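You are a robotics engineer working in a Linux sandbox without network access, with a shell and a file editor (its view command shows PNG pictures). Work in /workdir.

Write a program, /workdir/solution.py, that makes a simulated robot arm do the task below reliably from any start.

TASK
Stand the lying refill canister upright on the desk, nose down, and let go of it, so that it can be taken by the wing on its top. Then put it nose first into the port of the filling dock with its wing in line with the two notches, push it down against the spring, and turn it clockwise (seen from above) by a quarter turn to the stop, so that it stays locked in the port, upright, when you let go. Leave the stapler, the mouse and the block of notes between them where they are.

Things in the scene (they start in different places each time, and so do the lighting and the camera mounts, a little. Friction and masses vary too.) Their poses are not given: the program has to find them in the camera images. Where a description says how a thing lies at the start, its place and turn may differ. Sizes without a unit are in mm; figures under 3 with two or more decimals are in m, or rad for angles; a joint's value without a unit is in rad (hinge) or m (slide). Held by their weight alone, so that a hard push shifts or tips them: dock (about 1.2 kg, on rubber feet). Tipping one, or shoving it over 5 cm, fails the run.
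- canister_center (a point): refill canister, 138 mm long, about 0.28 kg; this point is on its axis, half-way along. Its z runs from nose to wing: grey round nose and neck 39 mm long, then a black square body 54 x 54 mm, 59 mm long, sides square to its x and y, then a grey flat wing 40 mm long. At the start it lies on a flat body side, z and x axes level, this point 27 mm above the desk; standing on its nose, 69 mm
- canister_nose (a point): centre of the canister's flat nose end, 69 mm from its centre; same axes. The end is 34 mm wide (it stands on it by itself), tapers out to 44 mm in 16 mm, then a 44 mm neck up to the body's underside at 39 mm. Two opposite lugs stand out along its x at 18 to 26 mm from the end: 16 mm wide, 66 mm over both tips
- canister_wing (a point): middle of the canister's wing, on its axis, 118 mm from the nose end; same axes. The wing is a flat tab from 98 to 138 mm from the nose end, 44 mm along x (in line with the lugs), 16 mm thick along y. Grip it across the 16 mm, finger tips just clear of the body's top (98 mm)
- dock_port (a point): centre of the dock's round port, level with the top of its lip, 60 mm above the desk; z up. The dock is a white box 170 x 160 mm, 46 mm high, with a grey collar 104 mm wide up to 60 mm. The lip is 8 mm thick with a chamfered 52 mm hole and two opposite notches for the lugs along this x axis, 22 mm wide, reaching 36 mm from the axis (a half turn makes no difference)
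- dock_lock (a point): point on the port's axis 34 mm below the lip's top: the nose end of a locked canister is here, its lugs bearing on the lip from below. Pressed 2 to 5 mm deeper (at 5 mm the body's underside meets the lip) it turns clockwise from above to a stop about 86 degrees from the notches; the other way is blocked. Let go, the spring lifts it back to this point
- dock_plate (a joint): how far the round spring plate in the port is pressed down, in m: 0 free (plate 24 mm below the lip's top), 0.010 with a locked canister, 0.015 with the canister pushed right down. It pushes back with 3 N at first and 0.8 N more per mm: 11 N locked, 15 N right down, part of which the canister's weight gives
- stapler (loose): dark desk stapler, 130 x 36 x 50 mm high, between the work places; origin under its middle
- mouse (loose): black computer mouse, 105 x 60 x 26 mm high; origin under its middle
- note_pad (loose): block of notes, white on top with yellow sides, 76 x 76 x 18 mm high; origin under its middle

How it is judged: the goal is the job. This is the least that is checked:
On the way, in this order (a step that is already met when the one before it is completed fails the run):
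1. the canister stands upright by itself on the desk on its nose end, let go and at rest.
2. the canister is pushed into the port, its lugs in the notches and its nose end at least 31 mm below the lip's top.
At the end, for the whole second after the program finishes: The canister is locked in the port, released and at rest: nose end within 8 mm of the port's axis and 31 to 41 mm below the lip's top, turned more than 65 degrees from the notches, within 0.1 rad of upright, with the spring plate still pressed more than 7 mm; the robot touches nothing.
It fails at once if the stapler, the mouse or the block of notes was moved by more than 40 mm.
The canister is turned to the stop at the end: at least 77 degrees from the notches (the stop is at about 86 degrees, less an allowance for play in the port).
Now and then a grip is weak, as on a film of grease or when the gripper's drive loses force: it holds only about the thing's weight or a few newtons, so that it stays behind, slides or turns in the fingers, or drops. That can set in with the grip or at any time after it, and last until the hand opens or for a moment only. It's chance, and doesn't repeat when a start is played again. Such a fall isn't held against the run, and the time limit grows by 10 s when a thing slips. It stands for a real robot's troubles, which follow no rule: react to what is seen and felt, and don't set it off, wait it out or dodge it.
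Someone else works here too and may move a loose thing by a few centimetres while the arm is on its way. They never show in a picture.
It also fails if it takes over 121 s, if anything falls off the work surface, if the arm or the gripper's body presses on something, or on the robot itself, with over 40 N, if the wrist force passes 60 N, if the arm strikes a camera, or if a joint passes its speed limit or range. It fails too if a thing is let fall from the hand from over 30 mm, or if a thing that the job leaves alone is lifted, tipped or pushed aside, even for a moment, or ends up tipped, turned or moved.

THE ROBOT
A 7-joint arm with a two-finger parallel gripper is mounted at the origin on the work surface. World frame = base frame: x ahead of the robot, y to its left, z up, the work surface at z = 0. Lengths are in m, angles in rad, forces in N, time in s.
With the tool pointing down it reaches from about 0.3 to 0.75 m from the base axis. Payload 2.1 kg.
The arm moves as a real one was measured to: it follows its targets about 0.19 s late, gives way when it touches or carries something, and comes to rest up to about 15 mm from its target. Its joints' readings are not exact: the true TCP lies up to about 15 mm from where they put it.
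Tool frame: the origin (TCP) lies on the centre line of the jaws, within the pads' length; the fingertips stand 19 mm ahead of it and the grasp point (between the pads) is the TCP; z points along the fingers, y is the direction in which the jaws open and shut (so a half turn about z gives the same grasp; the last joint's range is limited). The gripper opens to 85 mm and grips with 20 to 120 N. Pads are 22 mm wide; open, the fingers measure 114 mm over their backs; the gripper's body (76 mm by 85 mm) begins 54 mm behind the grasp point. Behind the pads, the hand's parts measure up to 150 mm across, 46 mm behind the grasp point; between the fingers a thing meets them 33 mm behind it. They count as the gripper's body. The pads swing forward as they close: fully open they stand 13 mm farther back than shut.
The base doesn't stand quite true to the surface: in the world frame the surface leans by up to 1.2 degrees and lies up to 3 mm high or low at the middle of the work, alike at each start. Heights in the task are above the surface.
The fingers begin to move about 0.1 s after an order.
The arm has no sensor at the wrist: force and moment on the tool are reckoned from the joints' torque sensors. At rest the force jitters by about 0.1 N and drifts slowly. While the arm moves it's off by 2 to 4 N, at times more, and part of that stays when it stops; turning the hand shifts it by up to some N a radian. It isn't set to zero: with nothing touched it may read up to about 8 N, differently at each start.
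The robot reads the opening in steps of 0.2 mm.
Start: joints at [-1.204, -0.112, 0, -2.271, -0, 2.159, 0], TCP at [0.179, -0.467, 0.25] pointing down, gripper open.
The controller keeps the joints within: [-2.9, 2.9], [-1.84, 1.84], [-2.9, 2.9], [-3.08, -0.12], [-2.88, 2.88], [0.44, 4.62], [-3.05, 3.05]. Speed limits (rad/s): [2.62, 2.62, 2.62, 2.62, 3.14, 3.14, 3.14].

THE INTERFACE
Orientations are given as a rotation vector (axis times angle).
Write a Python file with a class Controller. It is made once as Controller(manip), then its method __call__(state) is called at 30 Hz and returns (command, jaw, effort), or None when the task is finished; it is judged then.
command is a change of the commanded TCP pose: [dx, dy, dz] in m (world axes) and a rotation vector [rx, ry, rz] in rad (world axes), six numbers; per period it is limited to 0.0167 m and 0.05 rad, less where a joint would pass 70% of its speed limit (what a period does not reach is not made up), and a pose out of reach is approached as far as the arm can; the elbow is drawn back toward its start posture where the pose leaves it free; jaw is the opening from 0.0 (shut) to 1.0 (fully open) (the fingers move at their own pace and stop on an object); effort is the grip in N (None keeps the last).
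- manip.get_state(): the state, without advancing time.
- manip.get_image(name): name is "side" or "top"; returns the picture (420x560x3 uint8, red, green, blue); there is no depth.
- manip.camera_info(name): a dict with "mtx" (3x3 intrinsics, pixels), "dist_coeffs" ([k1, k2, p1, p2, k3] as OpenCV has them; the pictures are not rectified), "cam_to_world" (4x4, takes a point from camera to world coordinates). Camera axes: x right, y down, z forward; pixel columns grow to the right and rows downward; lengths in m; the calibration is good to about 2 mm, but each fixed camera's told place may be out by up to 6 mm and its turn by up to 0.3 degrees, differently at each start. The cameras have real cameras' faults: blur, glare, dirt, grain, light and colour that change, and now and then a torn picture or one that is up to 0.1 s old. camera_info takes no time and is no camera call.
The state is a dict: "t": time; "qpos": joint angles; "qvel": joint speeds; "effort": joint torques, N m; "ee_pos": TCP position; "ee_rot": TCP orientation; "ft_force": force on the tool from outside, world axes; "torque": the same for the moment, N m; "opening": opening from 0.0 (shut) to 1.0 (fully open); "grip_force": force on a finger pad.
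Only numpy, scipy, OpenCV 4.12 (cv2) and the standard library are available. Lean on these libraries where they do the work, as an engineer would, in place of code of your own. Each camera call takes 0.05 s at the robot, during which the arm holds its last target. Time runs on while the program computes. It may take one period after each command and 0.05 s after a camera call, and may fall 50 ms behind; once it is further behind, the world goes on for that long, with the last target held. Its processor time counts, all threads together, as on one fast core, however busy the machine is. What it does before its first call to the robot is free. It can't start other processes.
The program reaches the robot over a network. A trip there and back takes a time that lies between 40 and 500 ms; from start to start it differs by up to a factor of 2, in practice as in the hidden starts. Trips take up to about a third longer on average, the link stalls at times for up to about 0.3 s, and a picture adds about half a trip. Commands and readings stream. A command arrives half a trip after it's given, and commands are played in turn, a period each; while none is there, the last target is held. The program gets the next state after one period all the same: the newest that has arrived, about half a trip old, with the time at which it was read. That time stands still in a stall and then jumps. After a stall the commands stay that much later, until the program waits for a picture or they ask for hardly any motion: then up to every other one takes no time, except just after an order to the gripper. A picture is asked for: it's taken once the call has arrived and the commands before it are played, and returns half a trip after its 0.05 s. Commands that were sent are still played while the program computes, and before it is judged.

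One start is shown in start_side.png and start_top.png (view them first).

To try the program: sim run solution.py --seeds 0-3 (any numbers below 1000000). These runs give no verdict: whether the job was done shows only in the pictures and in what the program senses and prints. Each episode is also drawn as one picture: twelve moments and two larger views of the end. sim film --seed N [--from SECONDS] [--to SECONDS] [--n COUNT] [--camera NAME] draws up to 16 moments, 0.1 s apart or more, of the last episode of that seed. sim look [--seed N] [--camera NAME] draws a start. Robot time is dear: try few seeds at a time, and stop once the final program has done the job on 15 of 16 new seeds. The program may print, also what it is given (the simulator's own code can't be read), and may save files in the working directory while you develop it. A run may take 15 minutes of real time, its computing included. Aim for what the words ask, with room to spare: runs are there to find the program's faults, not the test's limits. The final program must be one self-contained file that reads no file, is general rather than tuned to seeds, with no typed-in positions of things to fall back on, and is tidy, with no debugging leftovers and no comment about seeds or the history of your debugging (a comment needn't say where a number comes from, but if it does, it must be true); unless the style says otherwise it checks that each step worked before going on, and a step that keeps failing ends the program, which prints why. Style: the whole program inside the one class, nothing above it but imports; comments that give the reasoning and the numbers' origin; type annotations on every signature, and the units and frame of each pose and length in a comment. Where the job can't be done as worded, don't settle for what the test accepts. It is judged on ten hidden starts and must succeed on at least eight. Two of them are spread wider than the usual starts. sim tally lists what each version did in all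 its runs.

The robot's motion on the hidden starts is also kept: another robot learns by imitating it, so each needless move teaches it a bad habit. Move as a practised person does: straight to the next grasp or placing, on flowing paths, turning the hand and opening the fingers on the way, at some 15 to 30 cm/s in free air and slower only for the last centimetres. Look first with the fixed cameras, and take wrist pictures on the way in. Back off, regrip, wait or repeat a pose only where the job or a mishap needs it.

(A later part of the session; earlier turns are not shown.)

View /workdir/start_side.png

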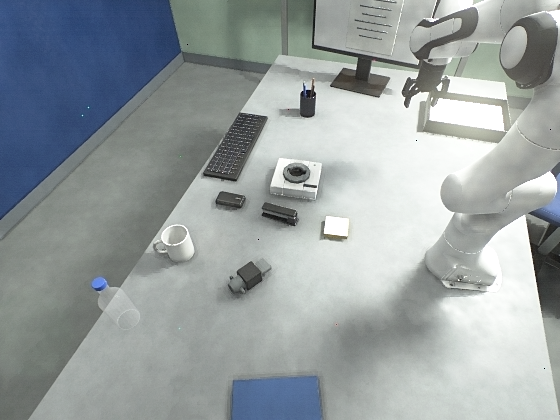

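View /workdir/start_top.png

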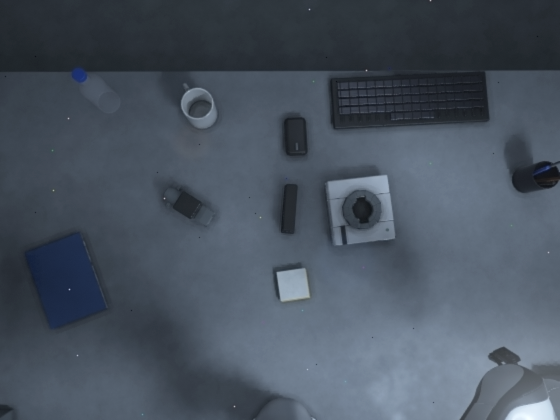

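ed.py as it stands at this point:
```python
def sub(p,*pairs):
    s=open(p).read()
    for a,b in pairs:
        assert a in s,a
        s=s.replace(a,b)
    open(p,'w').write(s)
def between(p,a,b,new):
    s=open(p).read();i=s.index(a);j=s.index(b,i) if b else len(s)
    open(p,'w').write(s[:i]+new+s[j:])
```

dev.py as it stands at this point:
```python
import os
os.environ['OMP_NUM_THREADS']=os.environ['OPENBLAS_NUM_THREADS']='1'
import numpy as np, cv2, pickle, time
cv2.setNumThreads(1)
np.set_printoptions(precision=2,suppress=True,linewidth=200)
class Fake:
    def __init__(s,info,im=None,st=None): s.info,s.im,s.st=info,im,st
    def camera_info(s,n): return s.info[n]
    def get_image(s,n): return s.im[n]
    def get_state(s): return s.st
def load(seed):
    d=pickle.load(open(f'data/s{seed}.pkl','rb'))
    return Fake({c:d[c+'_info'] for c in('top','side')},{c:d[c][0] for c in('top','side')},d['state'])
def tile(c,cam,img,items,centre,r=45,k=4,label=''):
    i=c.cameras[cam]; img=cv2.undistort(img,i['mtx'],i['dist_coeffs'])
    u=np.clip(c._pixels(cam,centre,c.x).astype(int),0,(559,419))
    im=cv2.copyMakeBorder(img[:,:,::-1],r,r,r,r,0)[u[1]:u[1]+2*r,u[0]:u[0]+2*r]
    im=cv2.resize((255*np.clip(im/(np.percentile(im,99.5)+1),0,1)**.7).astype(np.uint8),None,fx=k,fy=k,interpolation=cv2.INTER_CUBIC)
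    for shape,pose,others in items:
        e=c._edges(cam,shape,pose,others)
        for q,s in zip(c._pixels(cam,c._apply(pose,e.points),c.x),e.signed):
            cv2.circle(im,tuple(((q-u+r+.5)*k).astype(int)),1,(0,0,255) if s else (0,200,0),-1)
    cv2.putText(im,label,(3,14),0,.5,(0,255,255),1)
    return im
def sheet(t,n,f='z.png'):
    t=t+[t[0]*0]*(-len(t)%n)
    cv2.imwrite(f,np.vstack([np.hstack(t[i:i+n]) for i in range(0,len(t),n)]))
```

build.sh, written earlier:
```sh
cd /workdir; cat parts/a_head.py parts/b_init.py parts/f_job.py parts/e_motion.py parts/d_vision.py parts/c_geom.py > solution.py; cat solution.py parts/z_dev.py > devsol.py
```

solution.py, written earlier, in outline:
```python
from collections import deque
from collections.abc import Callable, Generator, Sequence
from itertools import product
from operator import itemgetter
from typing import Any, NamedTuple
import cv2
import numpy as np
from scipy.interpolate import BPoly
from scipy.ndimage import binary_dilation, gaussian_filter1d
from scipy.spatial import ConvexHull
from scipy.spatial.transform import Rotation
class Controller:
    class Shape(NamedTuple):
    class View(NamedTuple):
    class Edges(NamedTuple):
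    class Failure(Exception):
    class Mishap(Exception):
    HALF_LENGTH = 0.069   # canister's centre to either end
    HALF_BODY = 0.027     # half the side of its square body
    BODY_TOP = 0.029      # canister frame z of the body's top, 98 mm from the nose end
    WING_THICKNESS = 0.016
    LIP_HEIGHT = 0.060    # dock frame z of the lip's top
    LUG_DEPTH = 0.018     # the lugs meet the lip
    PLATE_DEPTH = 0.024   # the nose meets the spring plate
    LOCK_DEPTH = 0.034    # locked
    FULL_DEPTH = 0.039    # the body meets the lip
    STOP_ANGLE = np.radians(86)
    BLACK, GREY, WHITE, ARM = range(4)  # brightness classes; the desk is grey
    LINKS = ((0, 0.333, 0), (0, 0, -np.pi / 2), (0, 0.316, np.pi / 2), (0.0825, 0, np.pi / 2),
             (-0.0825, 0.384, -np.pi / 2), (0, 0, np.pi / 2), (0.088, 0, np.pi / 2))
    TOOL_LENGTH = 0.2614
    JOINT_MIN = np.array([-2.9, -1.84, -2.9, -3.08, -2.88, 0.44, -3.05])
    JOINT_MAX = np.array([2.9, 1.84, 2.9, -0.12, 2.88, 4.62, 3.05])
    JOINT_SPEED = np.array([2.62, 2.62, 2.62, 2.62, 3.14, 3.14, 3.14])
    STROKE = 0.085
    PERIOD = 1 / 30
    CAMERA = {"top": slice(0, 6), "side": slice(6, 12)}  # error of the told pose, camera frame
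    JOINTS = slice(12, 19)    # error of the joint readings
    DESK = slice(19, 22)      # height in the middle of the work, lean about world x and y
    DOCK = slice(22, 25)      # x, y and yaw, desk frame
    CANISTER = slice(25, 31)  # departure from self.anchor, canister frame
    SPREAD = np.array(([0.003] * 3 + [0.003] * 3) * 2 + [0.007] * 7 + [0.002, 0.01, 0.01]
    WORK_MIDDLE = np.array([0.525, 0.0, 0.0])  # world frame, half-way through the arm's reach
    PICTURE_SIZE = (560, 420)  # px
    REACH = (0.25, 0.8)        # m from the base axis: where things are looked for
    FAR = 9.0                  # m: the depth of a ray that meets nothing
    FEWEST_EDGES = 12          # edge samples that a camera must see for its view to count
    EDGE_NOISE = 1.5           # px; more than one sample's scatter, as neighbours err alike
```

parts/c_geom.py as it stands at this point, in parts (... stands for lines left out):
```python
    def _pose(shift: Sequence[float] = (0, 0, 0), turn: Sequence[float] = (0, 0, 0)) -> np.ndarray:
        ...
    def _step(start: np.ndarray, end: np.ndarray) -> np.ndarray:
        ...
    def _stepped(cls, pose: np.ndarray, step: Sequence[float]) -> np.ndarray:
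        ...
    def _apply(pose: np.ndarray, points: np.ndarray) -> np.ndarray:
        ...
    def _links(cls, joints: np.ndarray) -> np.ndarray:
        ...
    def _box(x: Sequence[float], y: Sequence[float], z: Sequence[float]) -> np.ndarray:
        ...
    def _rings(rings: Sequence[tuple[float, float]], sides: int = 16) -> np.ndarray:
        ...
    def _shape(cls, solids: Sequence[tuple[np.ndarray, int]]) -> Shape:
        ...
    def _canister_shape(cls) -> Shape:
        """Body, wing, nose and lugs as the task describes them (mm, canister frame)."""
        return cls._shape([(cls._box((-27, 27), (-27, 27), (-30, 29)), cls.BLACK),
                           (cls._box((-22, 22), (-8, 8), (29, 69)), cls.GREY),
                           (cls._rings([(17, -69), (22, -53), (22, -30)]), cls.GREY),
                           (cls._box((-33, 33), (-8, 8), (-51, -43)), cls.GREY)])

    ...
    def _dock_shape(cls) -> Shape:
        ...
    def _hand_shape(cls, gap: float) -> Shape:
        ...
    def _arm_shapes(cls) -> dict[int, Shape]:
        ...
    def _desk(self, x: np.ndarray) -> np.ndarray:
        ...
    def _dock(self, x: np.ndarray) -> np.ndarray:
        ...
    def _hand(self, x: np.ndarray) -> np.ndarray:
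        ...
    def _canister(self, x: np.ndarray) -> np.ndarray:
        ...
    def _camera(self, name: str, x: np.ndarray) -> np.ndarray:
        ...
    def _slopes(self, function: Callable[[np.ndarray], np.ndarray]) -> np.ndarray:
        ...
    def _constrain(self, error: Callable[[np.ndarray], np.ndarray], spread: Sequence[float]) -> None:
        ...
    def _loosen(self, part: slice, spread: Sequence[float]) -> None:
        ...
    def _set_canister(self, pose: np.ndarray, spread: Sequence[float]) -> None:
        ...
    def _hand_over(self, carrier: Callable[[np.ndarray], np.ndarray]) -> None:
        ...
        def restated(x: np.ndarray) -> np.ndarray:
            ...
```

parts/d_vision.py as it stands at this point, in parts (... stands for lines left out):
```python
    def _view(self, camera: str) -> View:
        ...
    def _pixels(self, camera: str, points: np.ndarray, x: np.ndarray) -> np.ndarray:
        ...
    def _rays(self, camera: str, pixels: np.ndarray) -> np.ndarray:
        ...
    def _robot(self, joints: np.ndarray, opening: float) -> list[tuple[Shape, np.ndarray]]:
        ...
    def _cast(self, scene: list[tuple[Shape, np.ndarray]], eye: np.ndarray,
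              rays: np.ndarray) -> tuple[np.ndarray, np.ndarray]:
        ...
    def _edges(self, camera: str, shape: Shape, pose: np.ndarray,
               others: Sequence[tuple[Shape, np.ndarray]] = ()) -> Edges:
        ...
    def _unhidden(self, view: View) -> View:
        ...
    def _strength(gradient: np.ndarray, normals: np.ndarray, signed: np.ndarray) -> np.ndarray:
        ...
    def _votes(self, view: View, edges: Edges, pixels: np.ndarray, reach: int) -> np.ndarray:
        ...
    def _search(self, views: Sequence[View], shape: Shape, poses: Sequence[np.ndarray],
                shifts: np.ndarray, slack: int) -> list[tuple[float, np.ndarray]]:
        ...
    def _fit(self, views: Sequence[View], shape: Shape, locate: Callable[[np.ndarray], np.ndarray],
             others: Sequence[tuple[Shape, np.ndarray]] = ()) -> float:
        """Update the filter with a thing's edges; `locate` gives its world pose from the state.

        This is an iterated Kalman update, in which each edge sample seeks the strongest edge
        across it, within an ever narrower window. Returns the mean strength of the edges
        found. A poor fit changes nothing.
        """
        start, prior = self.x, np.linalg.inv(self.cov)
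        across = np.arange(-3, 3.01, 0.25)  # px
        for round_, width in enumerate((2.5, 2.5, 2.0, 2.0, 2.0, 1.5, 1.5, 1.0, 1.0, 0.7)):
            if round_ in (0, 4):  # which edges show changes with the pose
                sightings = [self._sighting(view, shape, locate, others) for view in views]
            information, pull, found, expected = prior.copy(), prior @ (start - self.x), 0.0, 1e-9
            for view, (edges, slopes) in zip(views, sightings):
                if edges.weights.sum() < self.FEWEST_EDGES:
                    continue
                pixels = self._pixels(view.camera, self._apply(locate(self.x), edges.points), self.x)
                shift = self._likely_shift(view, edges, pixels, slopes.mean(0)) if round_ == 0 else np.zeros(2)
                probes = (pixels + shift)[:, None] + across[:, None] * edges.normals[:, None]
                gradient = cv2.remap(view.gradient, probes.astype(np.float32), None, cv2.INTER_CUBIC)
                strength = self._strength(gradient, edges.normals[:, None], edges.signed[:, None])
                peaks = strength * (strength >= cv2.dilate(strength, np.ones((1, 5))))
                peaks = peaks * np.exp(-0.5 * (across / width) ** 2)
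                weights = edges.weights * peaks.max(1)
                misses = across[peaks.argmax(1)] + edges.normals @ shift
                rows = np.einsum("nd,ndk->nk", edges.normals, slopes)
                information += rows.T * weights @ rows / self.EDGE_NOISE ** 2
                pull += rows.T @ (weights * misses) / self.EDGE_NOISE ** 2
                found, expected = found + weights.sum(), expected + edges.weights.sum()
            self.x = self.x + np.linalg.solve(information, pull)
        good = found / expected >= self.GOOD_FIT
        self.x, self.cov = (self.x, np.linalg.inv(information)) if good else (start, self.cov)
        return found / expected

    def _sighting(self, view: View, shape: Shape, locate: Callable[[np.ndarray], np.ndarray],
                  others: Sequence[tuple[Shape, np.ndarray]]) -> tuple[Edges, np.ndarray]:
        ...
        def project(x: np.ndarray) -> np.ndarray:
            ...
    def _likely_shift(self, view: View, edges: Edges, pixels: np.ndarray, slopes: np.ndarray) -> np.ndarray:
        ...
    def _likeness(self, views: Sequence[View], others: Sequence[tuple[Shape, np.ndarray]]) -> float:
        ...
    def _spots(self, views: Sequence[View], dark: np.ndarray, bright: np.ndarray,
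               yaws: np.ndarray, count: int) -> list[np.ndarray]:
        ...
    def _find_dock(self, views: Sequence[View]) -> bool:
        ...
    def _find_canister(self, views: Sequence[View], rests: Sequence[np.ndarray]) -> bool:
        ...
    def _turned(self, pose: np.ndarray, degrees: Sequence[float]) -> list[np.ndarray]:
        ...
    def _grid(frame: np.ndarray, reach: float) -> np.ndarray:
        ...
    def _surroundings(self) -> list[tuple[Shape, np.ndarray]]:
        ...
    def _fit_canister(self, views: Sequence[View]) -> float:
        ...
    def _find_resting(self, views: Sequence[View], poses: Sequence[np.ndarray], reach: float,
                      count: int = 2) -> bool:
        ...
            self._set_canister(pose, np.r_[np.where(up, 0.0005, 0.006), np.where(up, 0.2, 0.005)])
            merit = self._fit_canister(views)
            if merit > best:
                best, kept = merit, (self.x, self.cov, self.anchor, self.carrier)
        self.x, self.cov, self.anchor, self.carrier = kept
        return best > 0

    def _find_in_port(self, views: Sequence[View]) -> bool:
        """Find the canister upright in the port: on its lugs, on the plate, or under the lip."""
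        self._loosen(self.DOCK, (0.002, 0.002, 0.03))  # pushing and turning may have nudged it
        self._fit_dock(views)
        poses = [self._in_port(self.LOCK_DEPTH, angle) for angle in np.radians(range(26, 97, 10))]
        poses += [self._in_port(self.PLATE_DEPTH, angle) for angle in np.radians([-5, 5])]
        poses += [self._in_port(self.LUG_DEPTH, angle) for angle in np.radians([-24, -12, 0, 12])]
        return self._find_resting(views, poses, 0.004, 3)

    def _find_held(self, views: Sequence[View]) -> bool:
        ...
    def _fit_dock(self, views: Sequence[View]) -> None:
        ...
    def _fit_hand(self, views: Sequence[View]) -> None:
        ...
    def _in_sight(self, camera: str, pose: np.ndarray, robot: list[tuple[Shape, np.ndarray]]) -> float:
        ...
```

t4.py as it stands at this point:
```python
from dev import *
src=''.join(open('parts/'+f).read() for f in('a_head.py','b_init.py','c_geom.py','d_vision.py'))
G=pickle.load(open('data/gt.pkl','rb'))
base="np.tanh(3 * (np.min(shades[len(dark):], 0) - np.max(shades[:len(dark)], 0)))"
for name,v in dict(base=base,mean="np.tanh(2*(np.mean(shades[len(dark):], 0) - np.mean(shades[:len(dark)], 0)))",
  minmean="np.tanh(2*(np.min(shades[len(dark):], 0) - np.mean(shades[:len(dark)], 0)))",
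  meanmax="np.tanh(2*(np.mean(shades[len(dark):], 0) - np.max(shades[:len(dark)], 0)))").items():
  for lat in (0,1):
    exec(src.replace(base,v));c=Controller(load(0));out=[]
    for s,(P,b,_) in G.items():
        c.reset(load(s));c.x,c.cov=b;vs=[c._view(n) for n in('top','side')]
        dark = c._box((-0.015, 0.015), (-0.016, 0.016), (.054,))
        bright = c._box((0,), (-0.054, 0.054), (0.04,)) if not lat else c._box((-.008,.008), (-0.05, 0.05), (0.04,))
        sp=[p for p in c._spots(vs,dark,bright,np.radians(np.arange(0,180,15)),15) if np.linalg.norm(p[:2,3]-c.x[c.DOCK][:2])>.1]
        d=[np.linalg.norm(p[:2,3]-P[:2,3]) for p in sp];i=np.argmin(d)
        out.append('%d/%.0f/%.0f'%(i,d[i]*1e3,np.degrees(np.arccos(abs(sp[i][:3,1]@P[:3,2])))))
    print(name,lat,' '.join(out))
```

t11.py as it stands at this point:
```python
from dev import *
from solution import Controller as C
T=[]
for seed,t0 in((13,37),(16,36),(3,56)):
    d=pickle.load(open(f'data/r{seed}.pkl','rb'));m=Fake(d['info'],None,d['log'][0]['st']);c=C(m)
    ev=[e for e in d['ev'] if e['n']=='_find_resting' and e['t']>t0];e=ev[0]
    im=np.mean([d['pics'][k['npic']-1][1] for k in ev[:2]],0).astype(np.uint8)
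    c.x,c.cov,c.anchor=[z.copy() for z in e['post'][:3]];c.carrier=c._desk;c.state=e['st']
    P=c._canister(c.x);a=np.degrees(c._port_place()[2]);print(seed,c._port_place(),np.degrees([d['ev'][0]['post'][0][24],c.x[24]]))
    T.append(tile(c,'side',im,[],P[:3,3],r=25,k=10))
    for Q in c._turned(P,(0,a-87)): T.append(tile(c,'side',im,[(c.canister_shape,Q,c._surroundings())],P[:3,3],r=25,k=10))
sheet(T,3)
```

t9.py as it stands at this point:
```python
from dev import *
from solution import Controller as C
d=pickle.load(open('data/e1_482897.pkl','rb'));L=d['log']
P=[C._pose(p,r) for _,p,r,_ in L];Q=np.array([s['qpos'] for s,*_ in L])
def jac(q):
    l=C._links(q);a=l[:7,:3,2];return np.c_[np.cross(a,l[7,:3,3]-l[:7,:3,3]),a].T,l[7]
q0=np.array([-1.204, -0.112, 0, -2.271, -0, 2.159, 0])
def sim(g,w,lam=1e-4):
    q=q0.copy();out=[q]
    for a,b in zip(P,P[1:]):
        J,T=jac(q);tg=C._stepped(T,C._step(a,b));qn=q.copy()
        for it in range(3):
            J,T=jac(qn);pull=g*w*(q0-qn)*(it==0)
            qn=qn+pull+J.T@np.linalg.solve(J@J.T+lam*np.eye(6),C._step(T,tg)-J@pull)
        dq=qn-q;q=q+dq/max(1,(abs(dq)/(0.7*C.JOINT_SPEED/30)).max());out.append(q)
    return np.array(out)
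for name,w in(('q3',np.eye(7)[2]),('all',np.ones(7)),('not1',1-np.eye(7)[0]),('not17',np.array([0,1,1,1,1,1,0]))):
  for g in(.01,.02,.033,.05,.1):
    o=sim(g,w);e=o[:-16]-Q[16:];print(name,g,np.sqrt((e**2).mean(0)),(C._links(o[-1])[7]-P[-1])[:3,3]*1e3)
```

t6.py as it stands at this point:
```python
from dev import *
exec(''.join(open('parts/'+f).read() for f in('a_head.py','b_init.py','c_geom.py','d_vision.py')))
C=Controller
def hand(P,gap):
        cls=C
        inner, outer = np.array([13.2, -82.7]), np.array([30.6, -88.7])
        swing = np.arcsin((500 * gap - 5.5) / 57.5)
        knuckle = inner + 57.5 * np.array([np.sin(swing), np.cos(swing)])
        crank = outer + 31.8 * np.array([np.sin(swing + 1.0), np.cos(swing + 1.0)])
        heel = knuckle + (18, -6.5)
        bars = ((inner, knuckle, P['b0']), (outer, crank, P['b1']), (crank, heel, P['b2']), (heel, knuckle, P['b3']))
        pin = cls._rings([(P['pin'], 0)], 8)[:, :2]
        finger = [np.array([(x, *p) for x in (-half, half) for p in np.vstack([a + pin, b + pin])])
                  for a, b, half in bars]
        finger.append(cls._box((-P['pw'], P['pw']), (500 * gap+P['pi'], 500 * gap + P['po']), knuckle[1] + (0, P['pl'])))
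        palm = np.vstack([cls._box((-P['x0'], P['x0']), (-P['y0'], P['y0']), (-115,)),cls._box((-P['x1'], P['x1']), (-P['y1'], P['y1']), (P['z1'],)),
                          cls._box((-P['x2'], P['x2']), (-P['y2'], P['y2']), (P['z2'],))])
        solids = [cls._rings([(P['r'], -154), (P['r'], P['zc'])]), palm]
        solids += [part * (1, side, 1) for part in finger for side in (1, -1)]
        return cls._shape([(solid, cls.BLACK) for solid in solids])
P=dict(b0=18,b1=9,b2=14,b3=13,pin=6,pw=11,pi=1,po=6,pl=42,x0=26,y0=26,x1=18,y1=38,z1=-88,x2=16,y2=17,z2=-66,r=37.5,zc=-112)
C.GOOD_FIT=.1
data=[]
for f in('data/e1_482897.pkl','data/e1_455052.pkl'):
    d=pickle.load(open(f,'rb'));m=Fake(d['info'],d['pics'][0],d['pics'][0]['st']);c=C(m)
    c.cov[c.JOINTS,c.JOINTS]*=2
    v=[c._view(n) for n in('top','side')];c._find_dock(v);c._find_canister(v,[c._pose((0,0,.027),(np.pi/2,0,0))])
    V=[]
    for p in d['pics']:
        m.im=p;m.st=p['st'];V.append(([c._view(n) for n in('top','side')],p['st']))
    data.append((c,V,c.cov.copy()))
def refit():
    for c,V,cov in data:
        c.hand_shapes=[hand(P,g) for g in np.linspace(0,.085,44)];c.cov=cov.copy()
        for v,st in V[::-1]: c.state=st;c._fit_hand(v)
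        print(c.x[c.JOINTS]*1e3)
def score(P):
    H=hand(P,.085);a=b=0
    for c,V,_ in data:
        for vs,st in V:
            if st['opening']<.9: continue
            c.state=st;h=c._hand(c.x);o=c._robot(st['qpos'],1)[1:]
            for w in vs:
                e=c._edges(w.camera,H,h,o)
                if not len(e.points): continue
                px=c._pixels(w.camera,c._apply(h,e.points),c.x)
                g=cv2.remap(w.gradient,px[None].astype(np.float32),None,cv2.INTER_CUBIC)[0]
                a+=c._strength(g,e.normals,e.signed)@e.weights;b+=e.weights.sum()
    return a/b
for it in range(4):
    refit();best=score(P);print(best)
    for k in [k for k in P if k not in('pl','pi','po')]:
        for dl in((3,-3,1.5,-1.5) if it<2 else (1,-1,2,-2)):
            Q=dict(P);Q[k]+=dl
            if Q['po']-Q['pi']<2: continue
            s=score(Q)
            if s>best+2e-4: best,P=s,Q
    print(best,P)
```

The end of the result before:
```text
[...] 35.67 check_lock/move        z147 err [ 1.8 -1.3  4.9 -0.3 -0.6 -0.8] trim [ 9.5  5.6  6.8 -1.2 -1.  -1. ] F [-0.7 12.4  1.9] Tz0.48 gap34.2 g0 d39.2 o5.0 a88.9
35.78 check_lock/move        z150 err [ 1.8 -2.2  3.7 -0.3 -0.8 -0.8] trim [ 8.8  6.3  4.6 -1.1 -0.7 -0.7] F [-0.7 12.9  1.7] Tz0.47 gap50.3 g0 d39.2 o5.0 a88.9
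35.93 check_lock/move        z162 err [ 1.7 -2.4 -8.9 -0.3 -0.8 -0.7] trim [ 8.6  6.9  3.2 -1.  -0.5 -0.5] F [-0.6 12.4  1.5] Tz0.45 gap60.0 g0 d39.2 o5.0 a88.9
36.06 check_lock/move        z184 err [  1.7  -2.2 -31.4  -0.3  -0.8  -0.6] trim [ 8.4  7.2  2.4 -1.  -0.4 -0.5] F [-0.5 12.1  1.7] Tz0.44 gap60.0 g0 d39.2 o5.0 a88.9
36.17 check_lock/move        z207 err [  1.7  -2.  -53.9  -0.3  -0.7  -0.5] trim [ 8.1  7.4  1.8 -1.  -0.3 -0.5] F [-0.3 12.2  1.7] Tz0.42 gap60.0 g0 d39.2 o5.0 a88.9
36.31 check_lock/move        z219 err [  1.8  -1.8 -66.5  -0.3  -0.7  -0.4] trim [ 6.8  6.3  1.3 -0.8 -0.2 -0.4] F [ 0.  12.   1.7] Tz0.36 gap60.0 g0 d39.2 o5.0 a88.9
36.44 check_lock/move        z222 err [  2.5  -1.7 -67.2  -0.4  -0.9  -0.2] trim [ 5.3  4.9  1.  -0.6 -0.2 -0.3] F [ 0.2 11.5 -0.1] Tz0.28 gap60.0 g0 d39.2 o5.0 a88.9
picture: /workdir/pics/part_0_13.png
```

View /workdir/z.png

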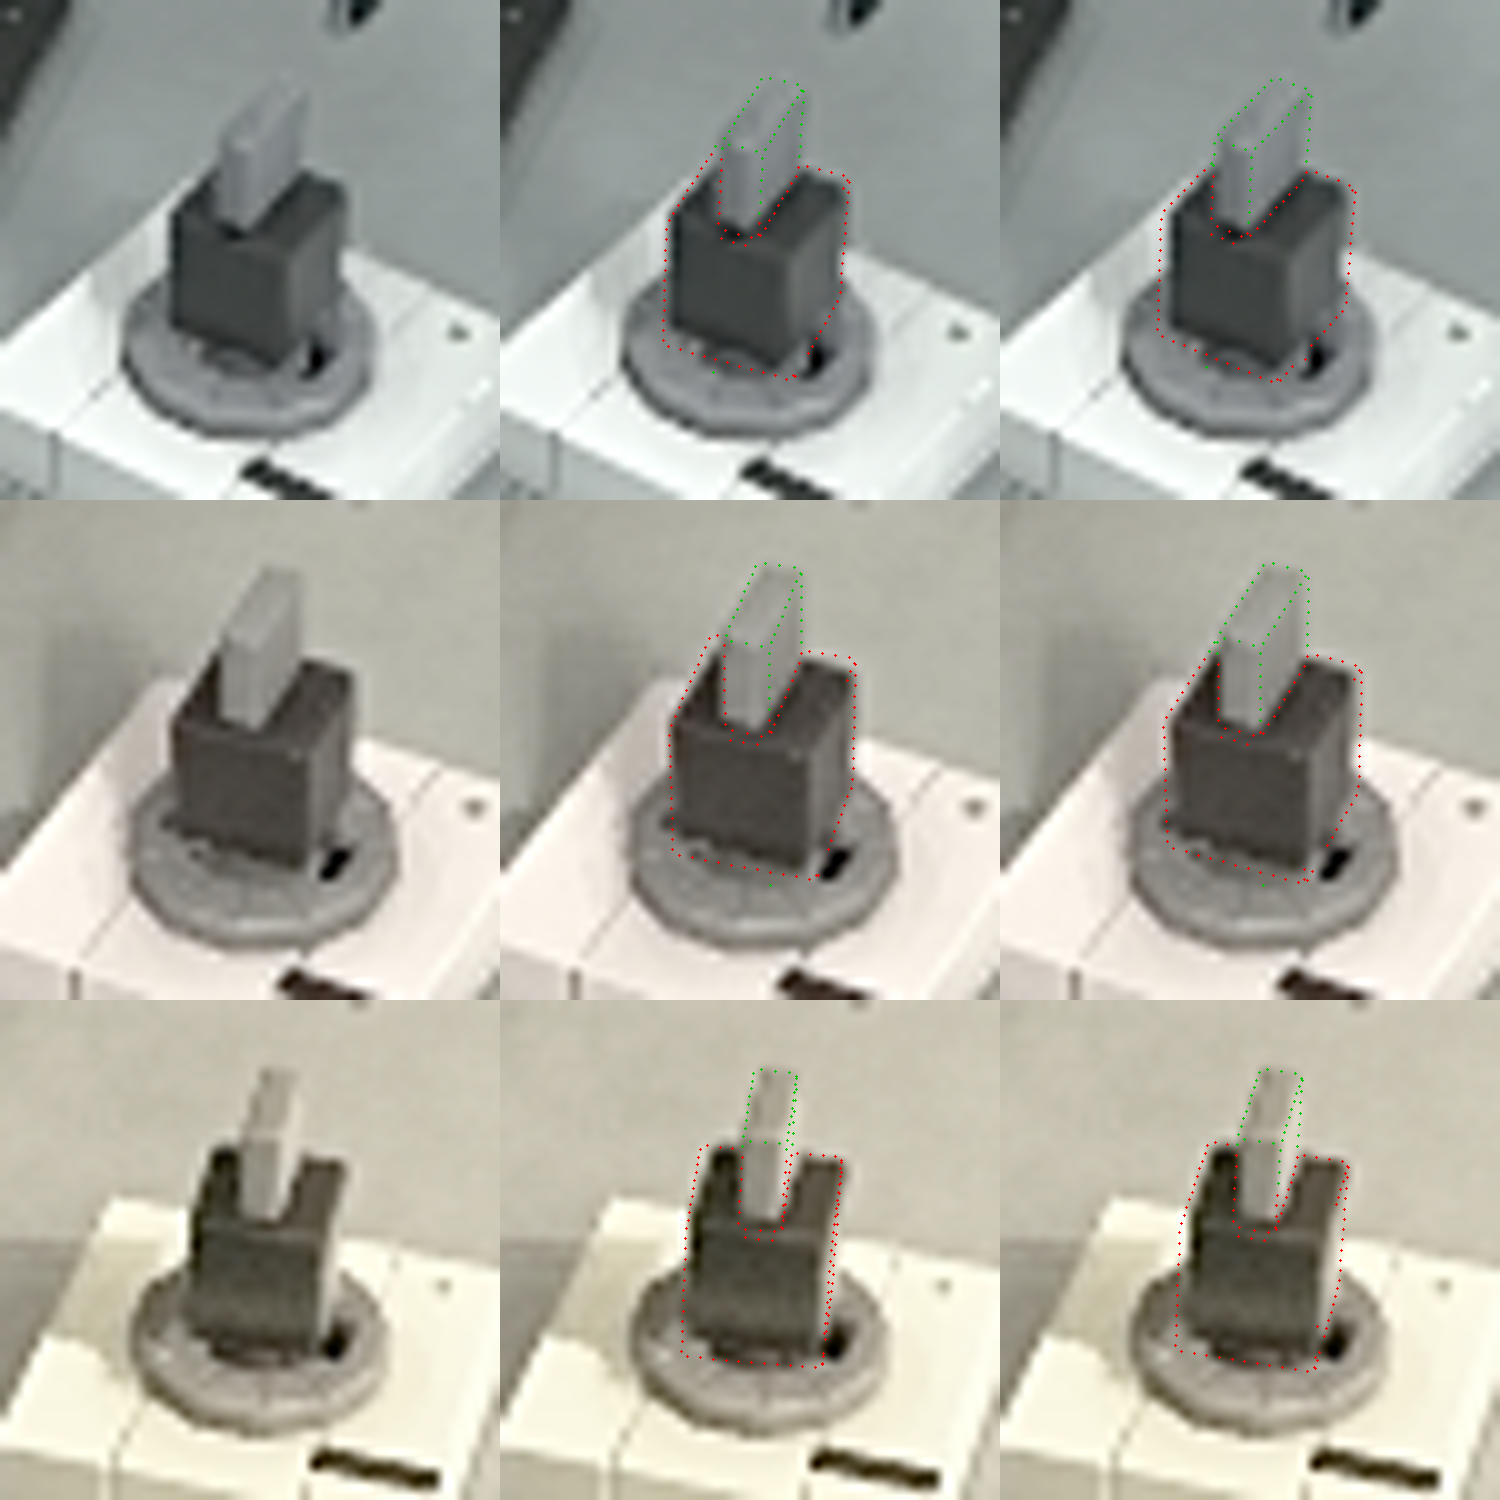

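```bash
cd /workdir; python3 - <<'E'
from ed import *
sub('parts/c_geom.py',('''        """Body, wing, nose and lugs as the task describes them (mm, canister frame)."""
        return cls._shape([(cls._box((-27, 27), (-27, 27), (-30, 29)), cls.BLACK),''','''        """Body, wing, nose and lugs as the task describes them (mm, canister frame)."""
        body = np.vstack([cls._box(*(np.array([(-27, 27), (-27, 27), (-30, 29)]) + np.outer(cut, (1, -1))))
                          for cut in cls.BEVEL * (1 - np.eye(3))])
        return cls._shape([(body, cls.BLACK),'''))
sub('parts/b_init.py',("    GOOD_FIT ","    BEVEL = 2.0\n    BLOOM = 0.0\n    GOOD_FIT "))
sub('parts/d_vision.py',("                shift = self._likely","                pixels -= self.BLOOM * edges.normals * edges.signed[:, None]\n                shift = self._likely"))
E
sh build.sh; cat > t12.py <<'E'
from dev import *
import sys
from solution import Controller as C
G=pickle.load(open('data/gt.pkl','rb'));c=C(load(0))
V={}
for s in G:
    c.manip=load(s);c.cameras=c.manip.info;V[s]=(c.cameras,[c._view(n) for n in('top','side')],c.state)
W=[]
for seed in (3,4,13,16):
    d=pickle.load(open(f'data/r{seed}.pkl','rb'));ev=[e for e in d['ev'] if e['n']=='_find_in_port']
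    for e in ev[:1]+ev[3:4]:
        c.cameras=d['info'];c.manip=Fake(d['info'],{'side':d['pics'][e['npic']-1][1]},e['st']);W.append((d['info'],[c._view('side')],e))
of=c._fit;last=[0]
def fit(*a):
    last[0]=of(*a);return last[0]
c._fit=fit
for bev in map(float,sys.argv[1:]):
  for bl in(0,.2,.4,.6):
    C.BEVEL=bev;C.BLOOM=bl;c.canister_shape=c._canister_shape();sc=[];ds=[];dif=[]
    for s,(P,b,x) in G.items():
        c.cameras,v,c.state=V[s];yaw=[]
        for w in v:
            c.x,c.cov=x.copy(),b[1].copy();c._find_resting([w],[P],.002,1);sc.append(last[0]);Q=c._canister(c.x);yaw.append(np.degrees(c._step(P,Q)[5]))
            c._fit([w],c.dock_shape,c._dock);ds.append(last[0])
        dif.append(yaw[0]-yaw[1])
    an=[];s2=[]
    for c.cameras,v,e in W:
        c.x,c.cov,c.anchor=[z.copy() for z in e['post'][:3]];c.carrier=c._desk;c.state=e['st']
        c._find_resting(v,[c._in_port(.034,np.radians(83))],.004,1);an.append(np.degrees(c._port_place()[2]));s2.append(last[0])
    print(bev,bl,'can',np.round(np.reshape(sc,(-1,2)).mean(0),3).tolist(),'dock',np.round(np.reshape(ds,(-1,2)).mean(0),3).tolist(),'yawdiff %.2f'%np.sqrt(np.mean(np.square(dif))),'port %.3f'%np.mean(s2),np.round(an))
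E
for b in 0.01 1.5 3 4.5; do python3 t12.py $b > t12_$b.log & done; wait; cat t12_*.log
```

```text
0.01 0 can [0.266, 0.371] dock [0.487, 0.473] yawdiff 1.18 port 0.293 [84. 84. 80. 79. 81. 80.]
0.01 0.2 can [0.263, 0.391] dock [0.479, 0.473] yawdiff 1.09 port 0.308 [84. 84. 81. 81. 82. 81.]
0.01 0.4 can [0.256, 0.394] dock [0.448, 0.453] yawdiff 1.18 port 0.317 [81. 84. 82. 82. 84. 83.]
0.01 0.6 can [0.244, 0.38] dock [0.402, 0.412] yawdiff 1.40 port 0.319 [82. 83. 84. 83. 85. 84.]
1.5 0 can [0.271, 0.403] dock [0.487, 0.473] yawdiff 1.18 port 0.330 [84. 84. 81. 81. 82. 81.]
1.5 0.2 can [0.267, 0.409] dock [0.479, 0.473] yawdiff 1.17 port 0.341 [84. 84. 82. 82. 84. 82.]
1.5 0.4 can [0.261, 0.398] dock [0.448, 0.452] yawdiff 1.37 port 0.344 [81. 83. 83. 83. 84. 83.]
1.5 0.6 can [0.25, 0.369] dock [0.402, 0.412] yawdiff 1.62 port 0.333 [82. 83. 84. 83. 86. 84.]
3.0 0 can [0.279, 0.429] dock [0.487, 0.473] yawdiff 1.15 port 0.362 [85. 84. 82. 82. 83. 82.]
3.0 0.2 can [0.276, 0.422] dock [0.479, 0.473] yawdiff 1.28 port 0.363 [84. 84. 83. 82. 84. 83.]
3.0 0.4 can [0.265, 0.395] dock [0.448, 0.452] yawdiff 1.50 port 0.355 [81. 83. 83. 83. 85. 84.]
3.0 0.6 can [0.253, 0.353] dock [0.402, 0.412] yawdiff 1.87 port 0.332 [82. 83. 85. 84. 86. 85.]
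4.5 0 can [0.279, 0.427] dock [0.487, 0.473] yawdiff 1.24 port 0.375 [85. 84. 82. 82. 84. 83.]
4.5 0.2 can [0.272, 0.404] dock [0.477, 0.473] yawdiff 1.42 port 0.364 [84. 83. 83. 82. 84. 83.]
4.5 0.4 can [0.257, 0.363] dock [0.448, 0.452] yawdiff 1.74 port 0.337 [81. 83. 84. 83. 85. 84.]
4.5 0.6 can [0.244, 0.316] dock [0.402, 0.412] yawdiff 2.08 port 0.308 [82. 84. 84. 84. 86. 85.]
```

```bash
cd /workdir; python3 - <<'E'
from ed import *
sub('parts/c_geom.py',("cls.BEVEL * (1","3.5 * (1"),('''as the task describes them (mm, canister frame)."""
        body''','''as the task describes them (mm, canister frame).

        The body's edges are rounded: a 3.5 mm bevel fits the pictures best.
        """
        body'''))
sub('parts/b_init.py',("    BEVEL = 2.0\n    BLOOM = 0.0\n",""))
sub('parts/d_vision.py',("                pixels -= self.BLOOM * edges.normals * edges.signed[:, None]\n",""))
E
sh build.sh; cat > t13.py <<'E'
from dev import *
import glob
from solution import Controller as C
c=C(load(0));OUT=[]
def measure(run,kind,view,shape,pose,others,st):
    x0=c.x.copy();c.x=np.r_[x0[:31],np.zeros(6)];S=np.r_[np.full(31,1e-6),[.006]*3,[.02]*3];c.cov=np.diag(S**2)
    loc=lambda x:c._stepped(pose,x[31:])
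    f=c._fit([view],shape,loc,others)
    if f>.22:
        Lp=np.linalg.inv(c.cov[31:,31:]);L=Lp-np.diag(S[31:]**-2.);b=Lp@c.x[31:]
        w,U=np.linalg.eigh(L);w=np.maximum(w,1e-3);A=np.sqrt(w)[:,None]*U.T;y=U.T@b/np.sqrt(w)
        OUT.append(dict(run=run,kind=kind,cam=view.camera,A=A,y=y,pose=pose,camT=c._camera(view.camera,c.x),told=c.cameras[view.camera]['cam_to_world'],st=st,f=f))
    c.x=x0
for f in sorted(glob.glob('data/r[0-9]*.pkl')):
    d=pickle.load(open(f,'rb'));c.cameras=d['info'];n=0
    for i,e in enumerate(d['ev']):
        if e['n']!='_fit_hand':continue
        n+=1
        if n>8:break
        pics=d['pics'][e['npic']-len(e['cams']):e['npic']]
        nx=d['ev'][i+1] if n>1 and i+1<len(d['ev']) else e
        for cam,im,st in pics:
            c.manip=Fake(d['info'],{cam:im},st);v=c._view(cam);c.x=nx['post'][0].copy();c.anchor=nx['post'][2];c.carrier=getattr(c,nx['post'][3])
            (hs,H),*o=c._surroundings();P=c._canister(c.x)
            measure(f,'hand',v,hs,H,o+[(c.canister_shape,P)],st)
            if n==1:
                measure(f,'dock',v,c.dock_shape,c._dock(c.x),[],st);measure(f,'can',v,c.canister_shape,P,[],st)
for f in('data/e1_482897.pkl','data/e1_455052.pkl'):
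    d=pickle.load(open(f,'rb'));m=Fake(d['info'],d['pics'][0],d['pics'][0]['st']);c=C(m);c._survey()
    for n,p in enumerate(d['pics']):
        m.im=p;m.st=p['st'];vs=[c._view(k) for k in('top','side')];c._fit_hand(vs);cov=c.cov
        for v in vs:
            (hs,H),*o=c._surroundings();measure(f,'hand',v,hs,H,o,m.st)
            if n==0: measure(f,'dock',v,c.dock_shape,c._dock(c.x),[],m.st);measure(f,'can',v,c.canister_shape,c._canister(c.x),[],m.st)
        c.cov=cov
for s in range(18):
    if s in(3,4,13,16,7):continue
    m=load(s);c.manip=m;c.cameras=m.info;c._survey()
    for v in [c._view(k) for k in('top','side')]:
        (hs,H),*o=c._surroundings();f='s%d'%s
        measure(f,'hand',v,hs,H,o,m.st);measure(f,'dock',v,c.dock_shape,c._dock(c.x),[],m.st);measure(f,'can',v,c.canister_shape,c._canister(c.x),[],m.st)
pickle.dump(OUT,open('data/meas.pkl','wb'));print(len(OUT))
E
python3 t13.py; cat > t14.py <<'E'
from dev import *
from solution import Controller as C
M=pickle.load(open('data/meas.pkl','rb'));np.set_printoptions(precision=1)
def solve(shared=True,perrun=0.,comp=0.,sign=0.,tool=0.,harm=0,verbose=False):
    idx={};pri=[]
    def P(k,s):
        if k not in idx: idx[k]=np.arange(len(pri),len(pri)+len(s));pri.extend(s)
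        return idx[k]
    rows=[]
    for m in M:
        st=m['st'];q=st['qpos'];terms=[]
        if m['kind']=='hand':
            L=C._links(q);T=L[7];a=L[:7,:3,2];J=np.c_[np.cross(a,T[:3,3]-L[:7,:3,3]),a].T
            if shared: terms.append((P('dq',[.01]*7),J))
            if perrun: terms.append((P(('dq',m['run']),[perrun]*7),J))
            if comp: terms.append((P('comp',list(comp/np.array([3,30,10,20,2,3,.3]))),J*st['effort']))
            if sign: terms.append((P('sign',[sign]*7),J*np.tanh(st['effort']/1.)))
            if harm: terms+= [(P('sin',[harm]*7),J*np.sin(q)),(P('cos',[harm]*7),J*np.cos(q))]
            if tool: terms.append((P('tool',[tool]*3+[tool*3]*3),np.kron(np.eye(2),T[:3,:3])))
        else:
            key=(m['run'],m['kind']);T=solve.first.setdefault(key,m['pose']).copy()
            z=.027*(m['kind']=='can');T[2,3]=z
            T[:3,:3]=C._pose(turn=(0,0,np.arctan2(T[1,0],T[0,0])))[:3,:3]@(C._pose(turn=(np.pi/2,0,0))[:3,:3] if z else np.eye(3))
            terms.append((P(key,[1,1,1]),np.eye(6)[:,[0,1,5]]))
            D=np.zeros((6,3));D[2]=(1,T[1,3],-(T[0,3]-.525));D[3,1]=D[4,2]=1
            terms.append((P('desk',[.003,.012,.012]),D))
        # apparent pose in the camera frame used for the measurement
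        K=m['camT']@np.linalg.inv(m['told']);r0=C._step(m['pose'],K@T)
        Rc=m['told'][:3,:3];lv=T[:3,3]-m['told'][:3,3];X=np.array([[0,-lv[2],lv[1]],[lv[2],0,-lv[0]],[-lv[1],lv[0],0]])
        B=-np.block([[Rc,-X@Rc],[np.zeros((3,3)),Rc]])
        terms+=[(P((m['run'],m['cam']),[.0025]*3+[.002]*3),B),(P(m['cam'],[.0012]*3+[.0012]*3),B)]
        rows.append(([(i,m['A']@G) for i,G in terms],m['y']-m['A']@r0))
    A=np.zeros((6*len(rows),len(pri)));y=np.concatenate([r[1] for r in rows])
    for k,(t,_) in enumerate(rows):
        for i,G in t: A[6*k:6*k+6,i]+=G
    pri=np.array(pri);H=A.T@A+np.diag(pri**-2.);x=np.linalg.solve(H,A.T@y);r=(y-A@x).reshape(-1,6);sd=np.sqrt(np.diag(np.linalg.inv(H)))
    ev=(r**2).sum()+((x/pri)**2).sum()+np.linalg.slogdet(H)[1]+2*np.log(pri).sum()
    print(dict(shared=shared,perrun=perrun,comp=comp,sign=sign,tool=tool,harm=harm),'evid %.0f'%ev,'chi',{k:round(float(np.mean([(a**2).sum() for a,m in zip(r,M) if m['kind']==k])),1) for k in('hand','dock','can')})
    for k in idx:
        if isinstance(k,str) and (verbose or k not in('top','side','desk')): print('    ',k,x[idx[k]]*1e3*(np.array([3,30,10,20,2,3,.3]) if k=='comp' else 1),'+-',sd[idx[k]]*1e3*(np.array([3,30,10,20,2,3,.3]) if k=='comp' else 1))
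        elif verbose and k[0]=='dq' and 'data' in k[1]: print('    ',k,x[idx[k]]*1e3)
solve.first={}
solve();solve(False,.007);solve(True,.002);solve(comp=.01);solve(sign=.005);solve(tool=.003);solve(harm=.005);solve(True,.002,.01,0,.003,0,True);solve(True,.002,.01,.005,.003,.005)
E
python3 t14.py
```

```text
164
{'shared': True, 'perrun': 0.0, 'comp': 0.0, 'sign': 0.0, 'tool': 0.0, 'harm': 0} evid 2284 chi {'hand': 2.3, 'dock': 2.4, 'can': 1.2}
     dq [-10.9  13.8  16.8  -2.1  17.3   4.3   5.3] +- [1.9 1.7 1.8 1.1 1.7 1.2 3.2]
{'shared': False, 'perrun': 0.007, 'comp': 0.0, 'sign': 0.0, 'tool': 0.0, 'harm': 0} evid 2386 chi {'hand': 2.0, 'dock': 2.3, 'can': 1.0}
{'shared': True, 'perrun': 0.002, 'comp': 0.0, 'sign': 0.0, 'tool': 0.0, 'harm': 0} evid 2268 chi {'hand': 2.0, 'dock': 2.3, 'can': 1.0}
     dq [-10.2  14.6  16.1  -1.7  17.5   5.1   5. ] +- [2.3 2.  2.2 1.4 1.9 1.5 3.3]
{'shared': True, 'perrun': 0.0, 'comp': 0.01, 'sign': 0.0, 'tool': 0.0, 'harm': 0} evid 2291 chi {'hand': 2.1, 'dock': 2.3, 'can': 1.2}
     dq [-10.5   9.7  16.4  -5.7  20.5   4.7   4.6] +- [2.  4.2 1.9 3.3 2.  1.5 3.3]
     comp [ 0.1 -3.7  2.5  5.4 -6.6 -6.   0.9] +- [0.6 2.1 1.6 3.3 3.1 2.  1.9]
{'shared': True, 'perrun': 0.0, 'comp': 0.0, 'sign': 0.005, 'tool': 0.0, 'harm': 0} evid 2289 chi {'hand': 2.2, 'dock': 2.4, 'can': 1.2}
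     dq [-10.   11.7  16.   -0.9  19.6   5.2   5.7] +- [2.1 4.8 1.9 4.6 1.9 1.5 3.3]
     sign [ 0.8 -2.9  0.5 -0.2 -4.9 -3.   0.6] +- [0.6 4.5 0.4 4.5 2.4 1.5 4.2]
{'shared': True, 'perrun': 0.0, 'comp': 0.0, 'sign': 0.0, 'tool': 0.003, 'harm': 0} evid 2301 chi {'hand': 2.2, 'dock': 2.4, 'can': 1.2}
     dq [-10.7  13.6  16.5  -2.   17.1   4.7   3.1] +- [2.  2.2 1.9 1.3 1.8 1.8 6.9]
     tool [ 0.1 -0.1  0.2  0.1  3.   2.5] +- [0.3 0.3 0.6 2.7 4.2 6.9]
{'shared': True, 'perrun': 0.0, 'comp': 0.0, 'sign': 0.0, 'tool': 0.0, 'harm': 0.005} evid 2272 chi {'hand': 1.9, 'dock': 2.3, 'can': 1.1}
     dq [-12.9  15.4  17.5   2.2  15.3   8.1   4.3] +- [2.7 3.8 4.8 3.9 3.4 3.6 3.6]
     sin [ 0.9  6.7  2.   3.8 -6.3  0.1 -3.1] +- [1.6 2.9 2.3 3.2 2.8 3.8 3.6]
     cos [-1.7 -4.   2.2  4.   2.8  7.2  0.8] +- [1.8 3.5 4.3 2.3 3.7 2.9 3.4]
{'shared': True, 'perrun': 0.002, 'comp': 0.01, 'sign': 0, 'tool': 0.003, 'harm': 0} evid 2288 chi {'hand': 1.7, 'dock': 2.2, 'can': 1.0}
     dq [-9.6  7.6 15.5 -4.4 19.2  6.3  3. ] +- [2.5 4.6 2.4 3.8 2.4 2.5 7. ]
     ('dq', 'data/r13.pkl') [ 1.7 -3.3 -0.8  2.2  0.4  1.2 -0.1]
     comp [ 0.6 -5.8  0.8  4.  -6.  -7.   0.1] +- [0.8 2.3 2.  3.6 3.4 2.3 1.9]
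     tool [-0.4 -0.3  0.2  1.4  2.   2.5] +- [0.4 0.3 0.8 2.8 4.3 6.9]
     top [ 0.1 -0.6  0.3  0.2  1.1 -0.7] +- [1.  0.9 1.  0.9 0.9 0.9]
     desk [-4.3  9.  10. ] +- [1.  1.6 3.2]
     side [-0.4  0.3 -1.9 -0.7  0.7  0.7] +- [0.9 0.9 0.9 0.9 0.8 0.9]
     ('dq', 'data/r16.pkl') [-2.3  1.5  0.7 -1.4  1.   0.9  0.3]
     ('dq', 'data/r3.pkl') [-0.4  2.4  0.2 -0.5  0.6  0.6 -0.1]
     ('dq', 'data/r4.pkl') [-0.7 -0.8 -0.5 -1.7  0.  -0.7 -0.3]
     ('dq', 'data/e1_482897.pkl') [-0.1 -0.8 -0.2  1.8 -0.9 -0.5  0.1]
     ('dq', 'data/e1_455052.pkl') [ 0.9 -0.4  0.7  0.8 -0.8 -1.2 -0.1]
{'shared': True, 'perrun': 0.002, 'comp': 0.01, 'sign': 0.005, 'tool': 0.003, 'harm': 0.005} evid 2286 chi {'hand': 1.5, 'dock': 2.2, 'can': 1.0}
     dq [-9.9  9.3 16.3  1.1 14.7  9.   3.1] +- [3.1 7.  5.1 6.2 3.7 4.1 7. ]
     comp [-1.1 -6.5  4.   2.6 -3.7 -4.5  0.4] +- [1.2 4.4 3.2 4.1 4.9 3.9 2.3]
     sign [ 1.5 -2.3 -0.4  0.3 -2.5  0.2 -0.2] +- [1.  4.7 0.8 4.6 3.8 2.9 4.9]
     sin [ 1.3  1.6  0.6  2.  -6.   0.3 -3.4] +- [1.8 4.2 2.8 3.5 3.5 4.1 3.7]
     cos [-4.6 -5.1  2.7  4.4  4.3  6.2  1.6] +- [2.3 3.6 4.4 2.8 4.1 3.4 3.5]
     tool [-0.4 -0.3  0.8  1.5  2.7  2.5] +- [0.4 0.4 0.9 3.  4.4 6.9]
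```

```bash
cd /workdir; cat > t15.py <<'E'
from dev import *
import glob
from solution import Controller as C
from scipy.optimize import least_squares
def jac(q):
    l=C._links(q);a=l[:7,:3,2];return np.c_[np.cross(a,l[7,:3,3]-l[:7,:3,3]),a].T,l[7]
S=[]
for f in sorted(glob.glob('data/r[0-9]*.pkl')):
    d=pickle.load(open(f,'rb'));L=d['log'];t=np.array([l['st']['t'] for l in L]);Q=np.array([l['st']['qpos'] for l in L])
    cmd=np.array([l['cmd'] for l in L]);brk=np.r_[0,np.flatnonzero(np.diff(t)>.6)+1,len(L)]
    s=np.zeros(7)
    for i in range(1,len(L)):
        st=L[i]['st'];s=np.clip(s+(Q[i]-Q[i-1])/.001,-1,1)
        k=brk[brk<=i].max();ph=L[i]['ph']
        if i-k<3 or t[i]==t[i-1]:continue
        # command index by time since the segment began
        S.append(dict(f=f,i=i,k=k,t=t[i]-t[k],q=Q[i],qd=st['qvel'],s=s.copy(),cmd=cmd,F=st['ft_force'],ph=ph,held=L[i]['carrier']=='_hand',delay=d['delay'],php=L[max(i-15,0)]['ph']))
free=[a for a in S if not any(w in a['ph']+a['php'] for w in('push','turn','release','lower','grip','check'))]
rows=[]
for a in free:
    i=a['i']-a['delay']
    if i<a['k']+1 or i+6>=len(a['cmd']):continue
    v=C._step(a['cmd'][max(i-5,0)],a['cmd'][i+5])*3
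    if np.linalg.norm(v[:3])+.25*np.linalg.norm(v[3:])>.05:continue
    J,T=jac(a['q']);rows.append((J,C._step(T,a['cmd'][i]),a['s'],a['qd'],a['held'],T))
print(len(rows))
J=np.array([r[0] for r in rows]);E=np.array([r[1] for r in rows]);s=np.array([r[2] for r in rows]);qd=np.array([r[3] for r in rows]);h=np.array([r[4] for r in rows]);T=np.array([r[5] for r in rows])
W=np.array([1e3]*3+[200]*3)
Kq=np.array([40,30,50,25,35,25,10.])
def pred(p,off):
    Jf=J.copy();lv=-off*T[:,:3,2];Jf[:,:3]+=np.cross(J[:,3:].swapaxes(1,2),lv[:,None]).swapaxes(1,2)
    K=Jf.swapaxes(1,2)@np.diag([p[7]]*3+[p[8]]*3)@Jf+np.diag(Kq)
    tau=p[:7]*s+J[:,2]*(2.75*h)[:,None]+p[10:17]
    return (J@np.linalg.solve(K,tau[...,None]))[...,0]+p[9]*(J@qd[...,None])[...,0]
print('raw',(E*W).std(0))
for off in(0,.1544):
    r=least_squares(lambda p:np.r_[((pred(p,off)-E)*W).ravel(),p[10:]*5],np.r_[[.5]*7,500,15,0,[0]*7],loss='soft_l1',x_scale=np.r_[[.1]*7,100,3,.02,[.1]*7])
    print(off,r.x,((pred(r.x,off)-E)*W).std(0),r.cost)
E
python3 t15.py
```

```text
598
raw [4.17 7.61 4.93 2.45 3.05 2.18]
0 [ -1.64   0.7    1.71   0.18   0.27   0.72   0.2  472.03  21.09   0.04   3.57   0.64   1.22   0.5    1.04   0.38   0.06] [4.67 7.41 4.41 2.   2.19 1.62] 8184.772818336473
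0.1544 [ -3.34   1.01   1.22   0.43  -0.     0.56   0.25 563.3   26.76   0.05   4.36   0.84   0.38   0.15   0.88   0.19  -0.01] [4.69 7.19 4.62 1.99 2.21 1.65] 8068.632828554275
```

```bash
cd /workdir; cat > t16.py <<'E'
from dev import *
import glob,sys
from solution import Controller as C
np.set_printoptions(precision=1)
def jac(q):
    l=C._links(q);a=l[:7,:3,2];return np.c_[np.cross(a,l[7,:3,3]-l[:7,:3,3]),a].T,l[7]
for s in sys.argv[1:]:
    d=pickle.load(open(f'data/r{s}.pkl','rb'));L=d['log'];q=L[0]['st']['qpos'].copy();q0=q.copy();mx=0;print(s)
    for a,b in zip(L,L[1:]):
        qn=q.copy()
        for it in range(2):
            J,T=jac(qn);pull=.02*(q0-qn)*(it==0)*(0,1,1,1,1,1,0)
            qn=qn+pull+J.T@np.linalg.solve(J@J.T+1e-4*np.eye(6),C._step(T,b['cmd'])-J@pull)
        mx=max(mx,(abs(qn-q)*30/C.JOINT_SPEED).max());q=qn
        if b['st']['t']-a['st']['t']>.6 and b['st']['t']<42:
            print('  %.1f'%b['st']['t'],b['ph'][:20],'peak %.2f'%mx,C._step(jac(b['st']['qpos'])[1],a['cmd'])*np.r_[[1e3]*3,[57.3]*3],(q-b['st']['qpos'])*1e3);mx=0
E
python3 t16.py 3 4 13 16
```

```text
3
  1.7 stand_up/move peak 0.01 [ 0.  0. -0.  0.  0.  0.] [ 0.2 -0.4  0.2 -0.5  0.  -0.   0.4]
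  6.2 stand_up/reach peak 0.34 [ 2.6  2.4  1.4  0.2 -0.1 -0.8] [ 2.2 -1.5 -0.6  0.3 12.   6.   4.6]
  12.0 stand_up/move peak 0.51 [-5.9  2.   1.2  0.6  1.2  0.3] [ -3.8  -6.    5.    0.3  26.  -21.4 -21. ]
  13.9 stand_up/reach peak 0.34 [ 2.   3.4  1.9  1.1 -0.7 -0.3] [-26.4  -3.7  27.9  -5.9  13.5  14.5  -9.3]
  20.5 stand_up/move peak 0.70 [-5.9 -1.2  0.3  0.1  1.3 -0.1] [ -9.   -8.   10.6  -3.1  26.6 -18.8 -22.3]
  22.7 stand_up/reach peak 0.48 [ 2.   2.7  2.   0.9 -0.6 -0.4] [-14.1  -4.8  14.9  -5.5  14.9  12.5  -8.8]
  28.6 stand_up/set_down/lo peak 0.53 [ 2.7  2.1  9.1 -0.6 -1.7  0.3] [ 22.8  -5.3 -14.5   1.8 -11.1 -20.4  11.5]
  34.7 take_wing/reach peak 0.31 [-4.8  3.   2.2  1.5 -0.7 -1.1] [ -5.2 -24.7   8.3 -31.1  17.4  27.7   9.7]
  40.8 insert peak 0.53 [-0.6 -0.5  7.7  0.9  0.2  0.3] [-13.3  -3.5   8.1  19.4   9.9 -32.3 -15.9]
4
  1.5 stand_up/move peak 0.01 [ 0.  0.  0.  0. -0. -0.] [ 0.2 -0.1  0.3 -0.2  0.1 -0.1  0.6]
  5.1 stand_up/reach peak 0.26 [ 5.1 -1.5  0.8 -0.1 -0.5 -1.2] [-6.4  0.9  8.4  0.1 16.7 13.4  3.5]
  10.6 stand_up/set_down/lo peak 0.53 [ 4.  -3.4  7.7 -1.6 -0.8  0. ] [  4.5  -6.4   2.1   5.3 -18.7 -21.3  18.6]
  16.3 take_wing/reach peak 0.36 [-0.1  2.2  0.8  0.3 -1.4 -1.3] [-24.7 -15.1  23.6 -22.2  17.4  27.4   8.6]
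  23.0 carry/look_at_held/l peak 0.34 [-0.   0.8  8.  -0.4  0.3  0.5] [ 19.5  -2.6 -18.9  22.    8.8 -29.8 -13.2]
  24.5 insert peak 0.04 [-1.   2.1  8.7  0.1  0.5  0.5] [ 20.2  -4.4 -20.7  20.6  20.3 -29.  -17.8]
13
  1.6 stand_up/move peak 0.01 [ 0.  0.  0. -0.  0.  0.] [ 0.2 -0.5  0.3 -0.6 -0.1  0.1  0.2]
  7.3 stand_up/reach peak 6.04 [11.2 14.7 -5.3  0.9 -0.7  1.2] [-47.1  91.4   8.9 181.4  11.  -51.3  -7.9]
  12.6 stand_up/set_down/lo peak 5.38 [13.5 11.5  7.1  1.4 -0.8 -1.3] [-39.2  21.8  57.4  32.8   5.1  25.5  13.9]
  18.6 take_wing/reach peak 0.51 [ 8.1  8.1 -0.3 -1.6  0.1 -1.1] [ 34.4  40.6 -24.5  64.7 -17.7 -38.3  42.9]
  25.1 insert peak 0.20 [ 8.   8.7  6.6  0.5 -0.1 -0.6] [ -1.1   4.1  15.9  26.5   2.1 -23.6  25.4]
  37.5 check_lock/look/hold peak 0.38 [ 3.5  9.1 -0.3 -0.3  1.4 -0.2] [  9.   11.8  11.2  22.5 -22.3 -30.   34.1]
  38.3 recover/hold peak 0.01 [ 3.5  9.1 -0.3 -0.3  1.4 -0.3] [  9.   11.7  11.3  22.5 -22.4 -29.9  35.4]
  40.3 take_wing/move peak 0.01 [ 3.5  9.1 -0.1 -0.3  1.3 -0.5] [  9.5  10.9  11.   21.3 -23.  -29.3  39. ]
16
  1.5 stand_up/move peak 0.01 [ 0.   0.1 -0.   0.  -0.   0. ] [ 0.2 -0.6  0.2 -0.8  0.1  0.2  0.1]
  6.1 stand_up/reach peak 0.40 [ 0.   2.8  1.9  0.6 -0.6 -0.4] [ 62.4  -9.5 -57.   -6.8  23.2  20.4  -3.8]
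  12.0 stand_up/set_down/lo peak 0.64 [-4.4  4.5 -4.2 -0.5  0.6  0.6] [ -32.4   11.6  121.    52.5 -108.8  -33.4   13.5]
  21.1 take_wing/reach peak 14.00 [ 5.  19.9 -6.8  1.1  0.1 -0.7] [-38.1  44.1  56.   41.4  32.4  11.1  10.4]
  36.9 check_lock/look/hold peak 0.38 [ 4.1 19.3 -7.8  0.4  1.3  0.9] [ 27.9  13.7   4.2   4.5  -2.5 -13.8  17.8]
  39.5 take_wing/move peak 0.01 [ 4.8 20.  -7.6  0.4  1.3  0.8] [ 28.1  14.    5.7   5.3  -3.5 -14.3  21. ]
```

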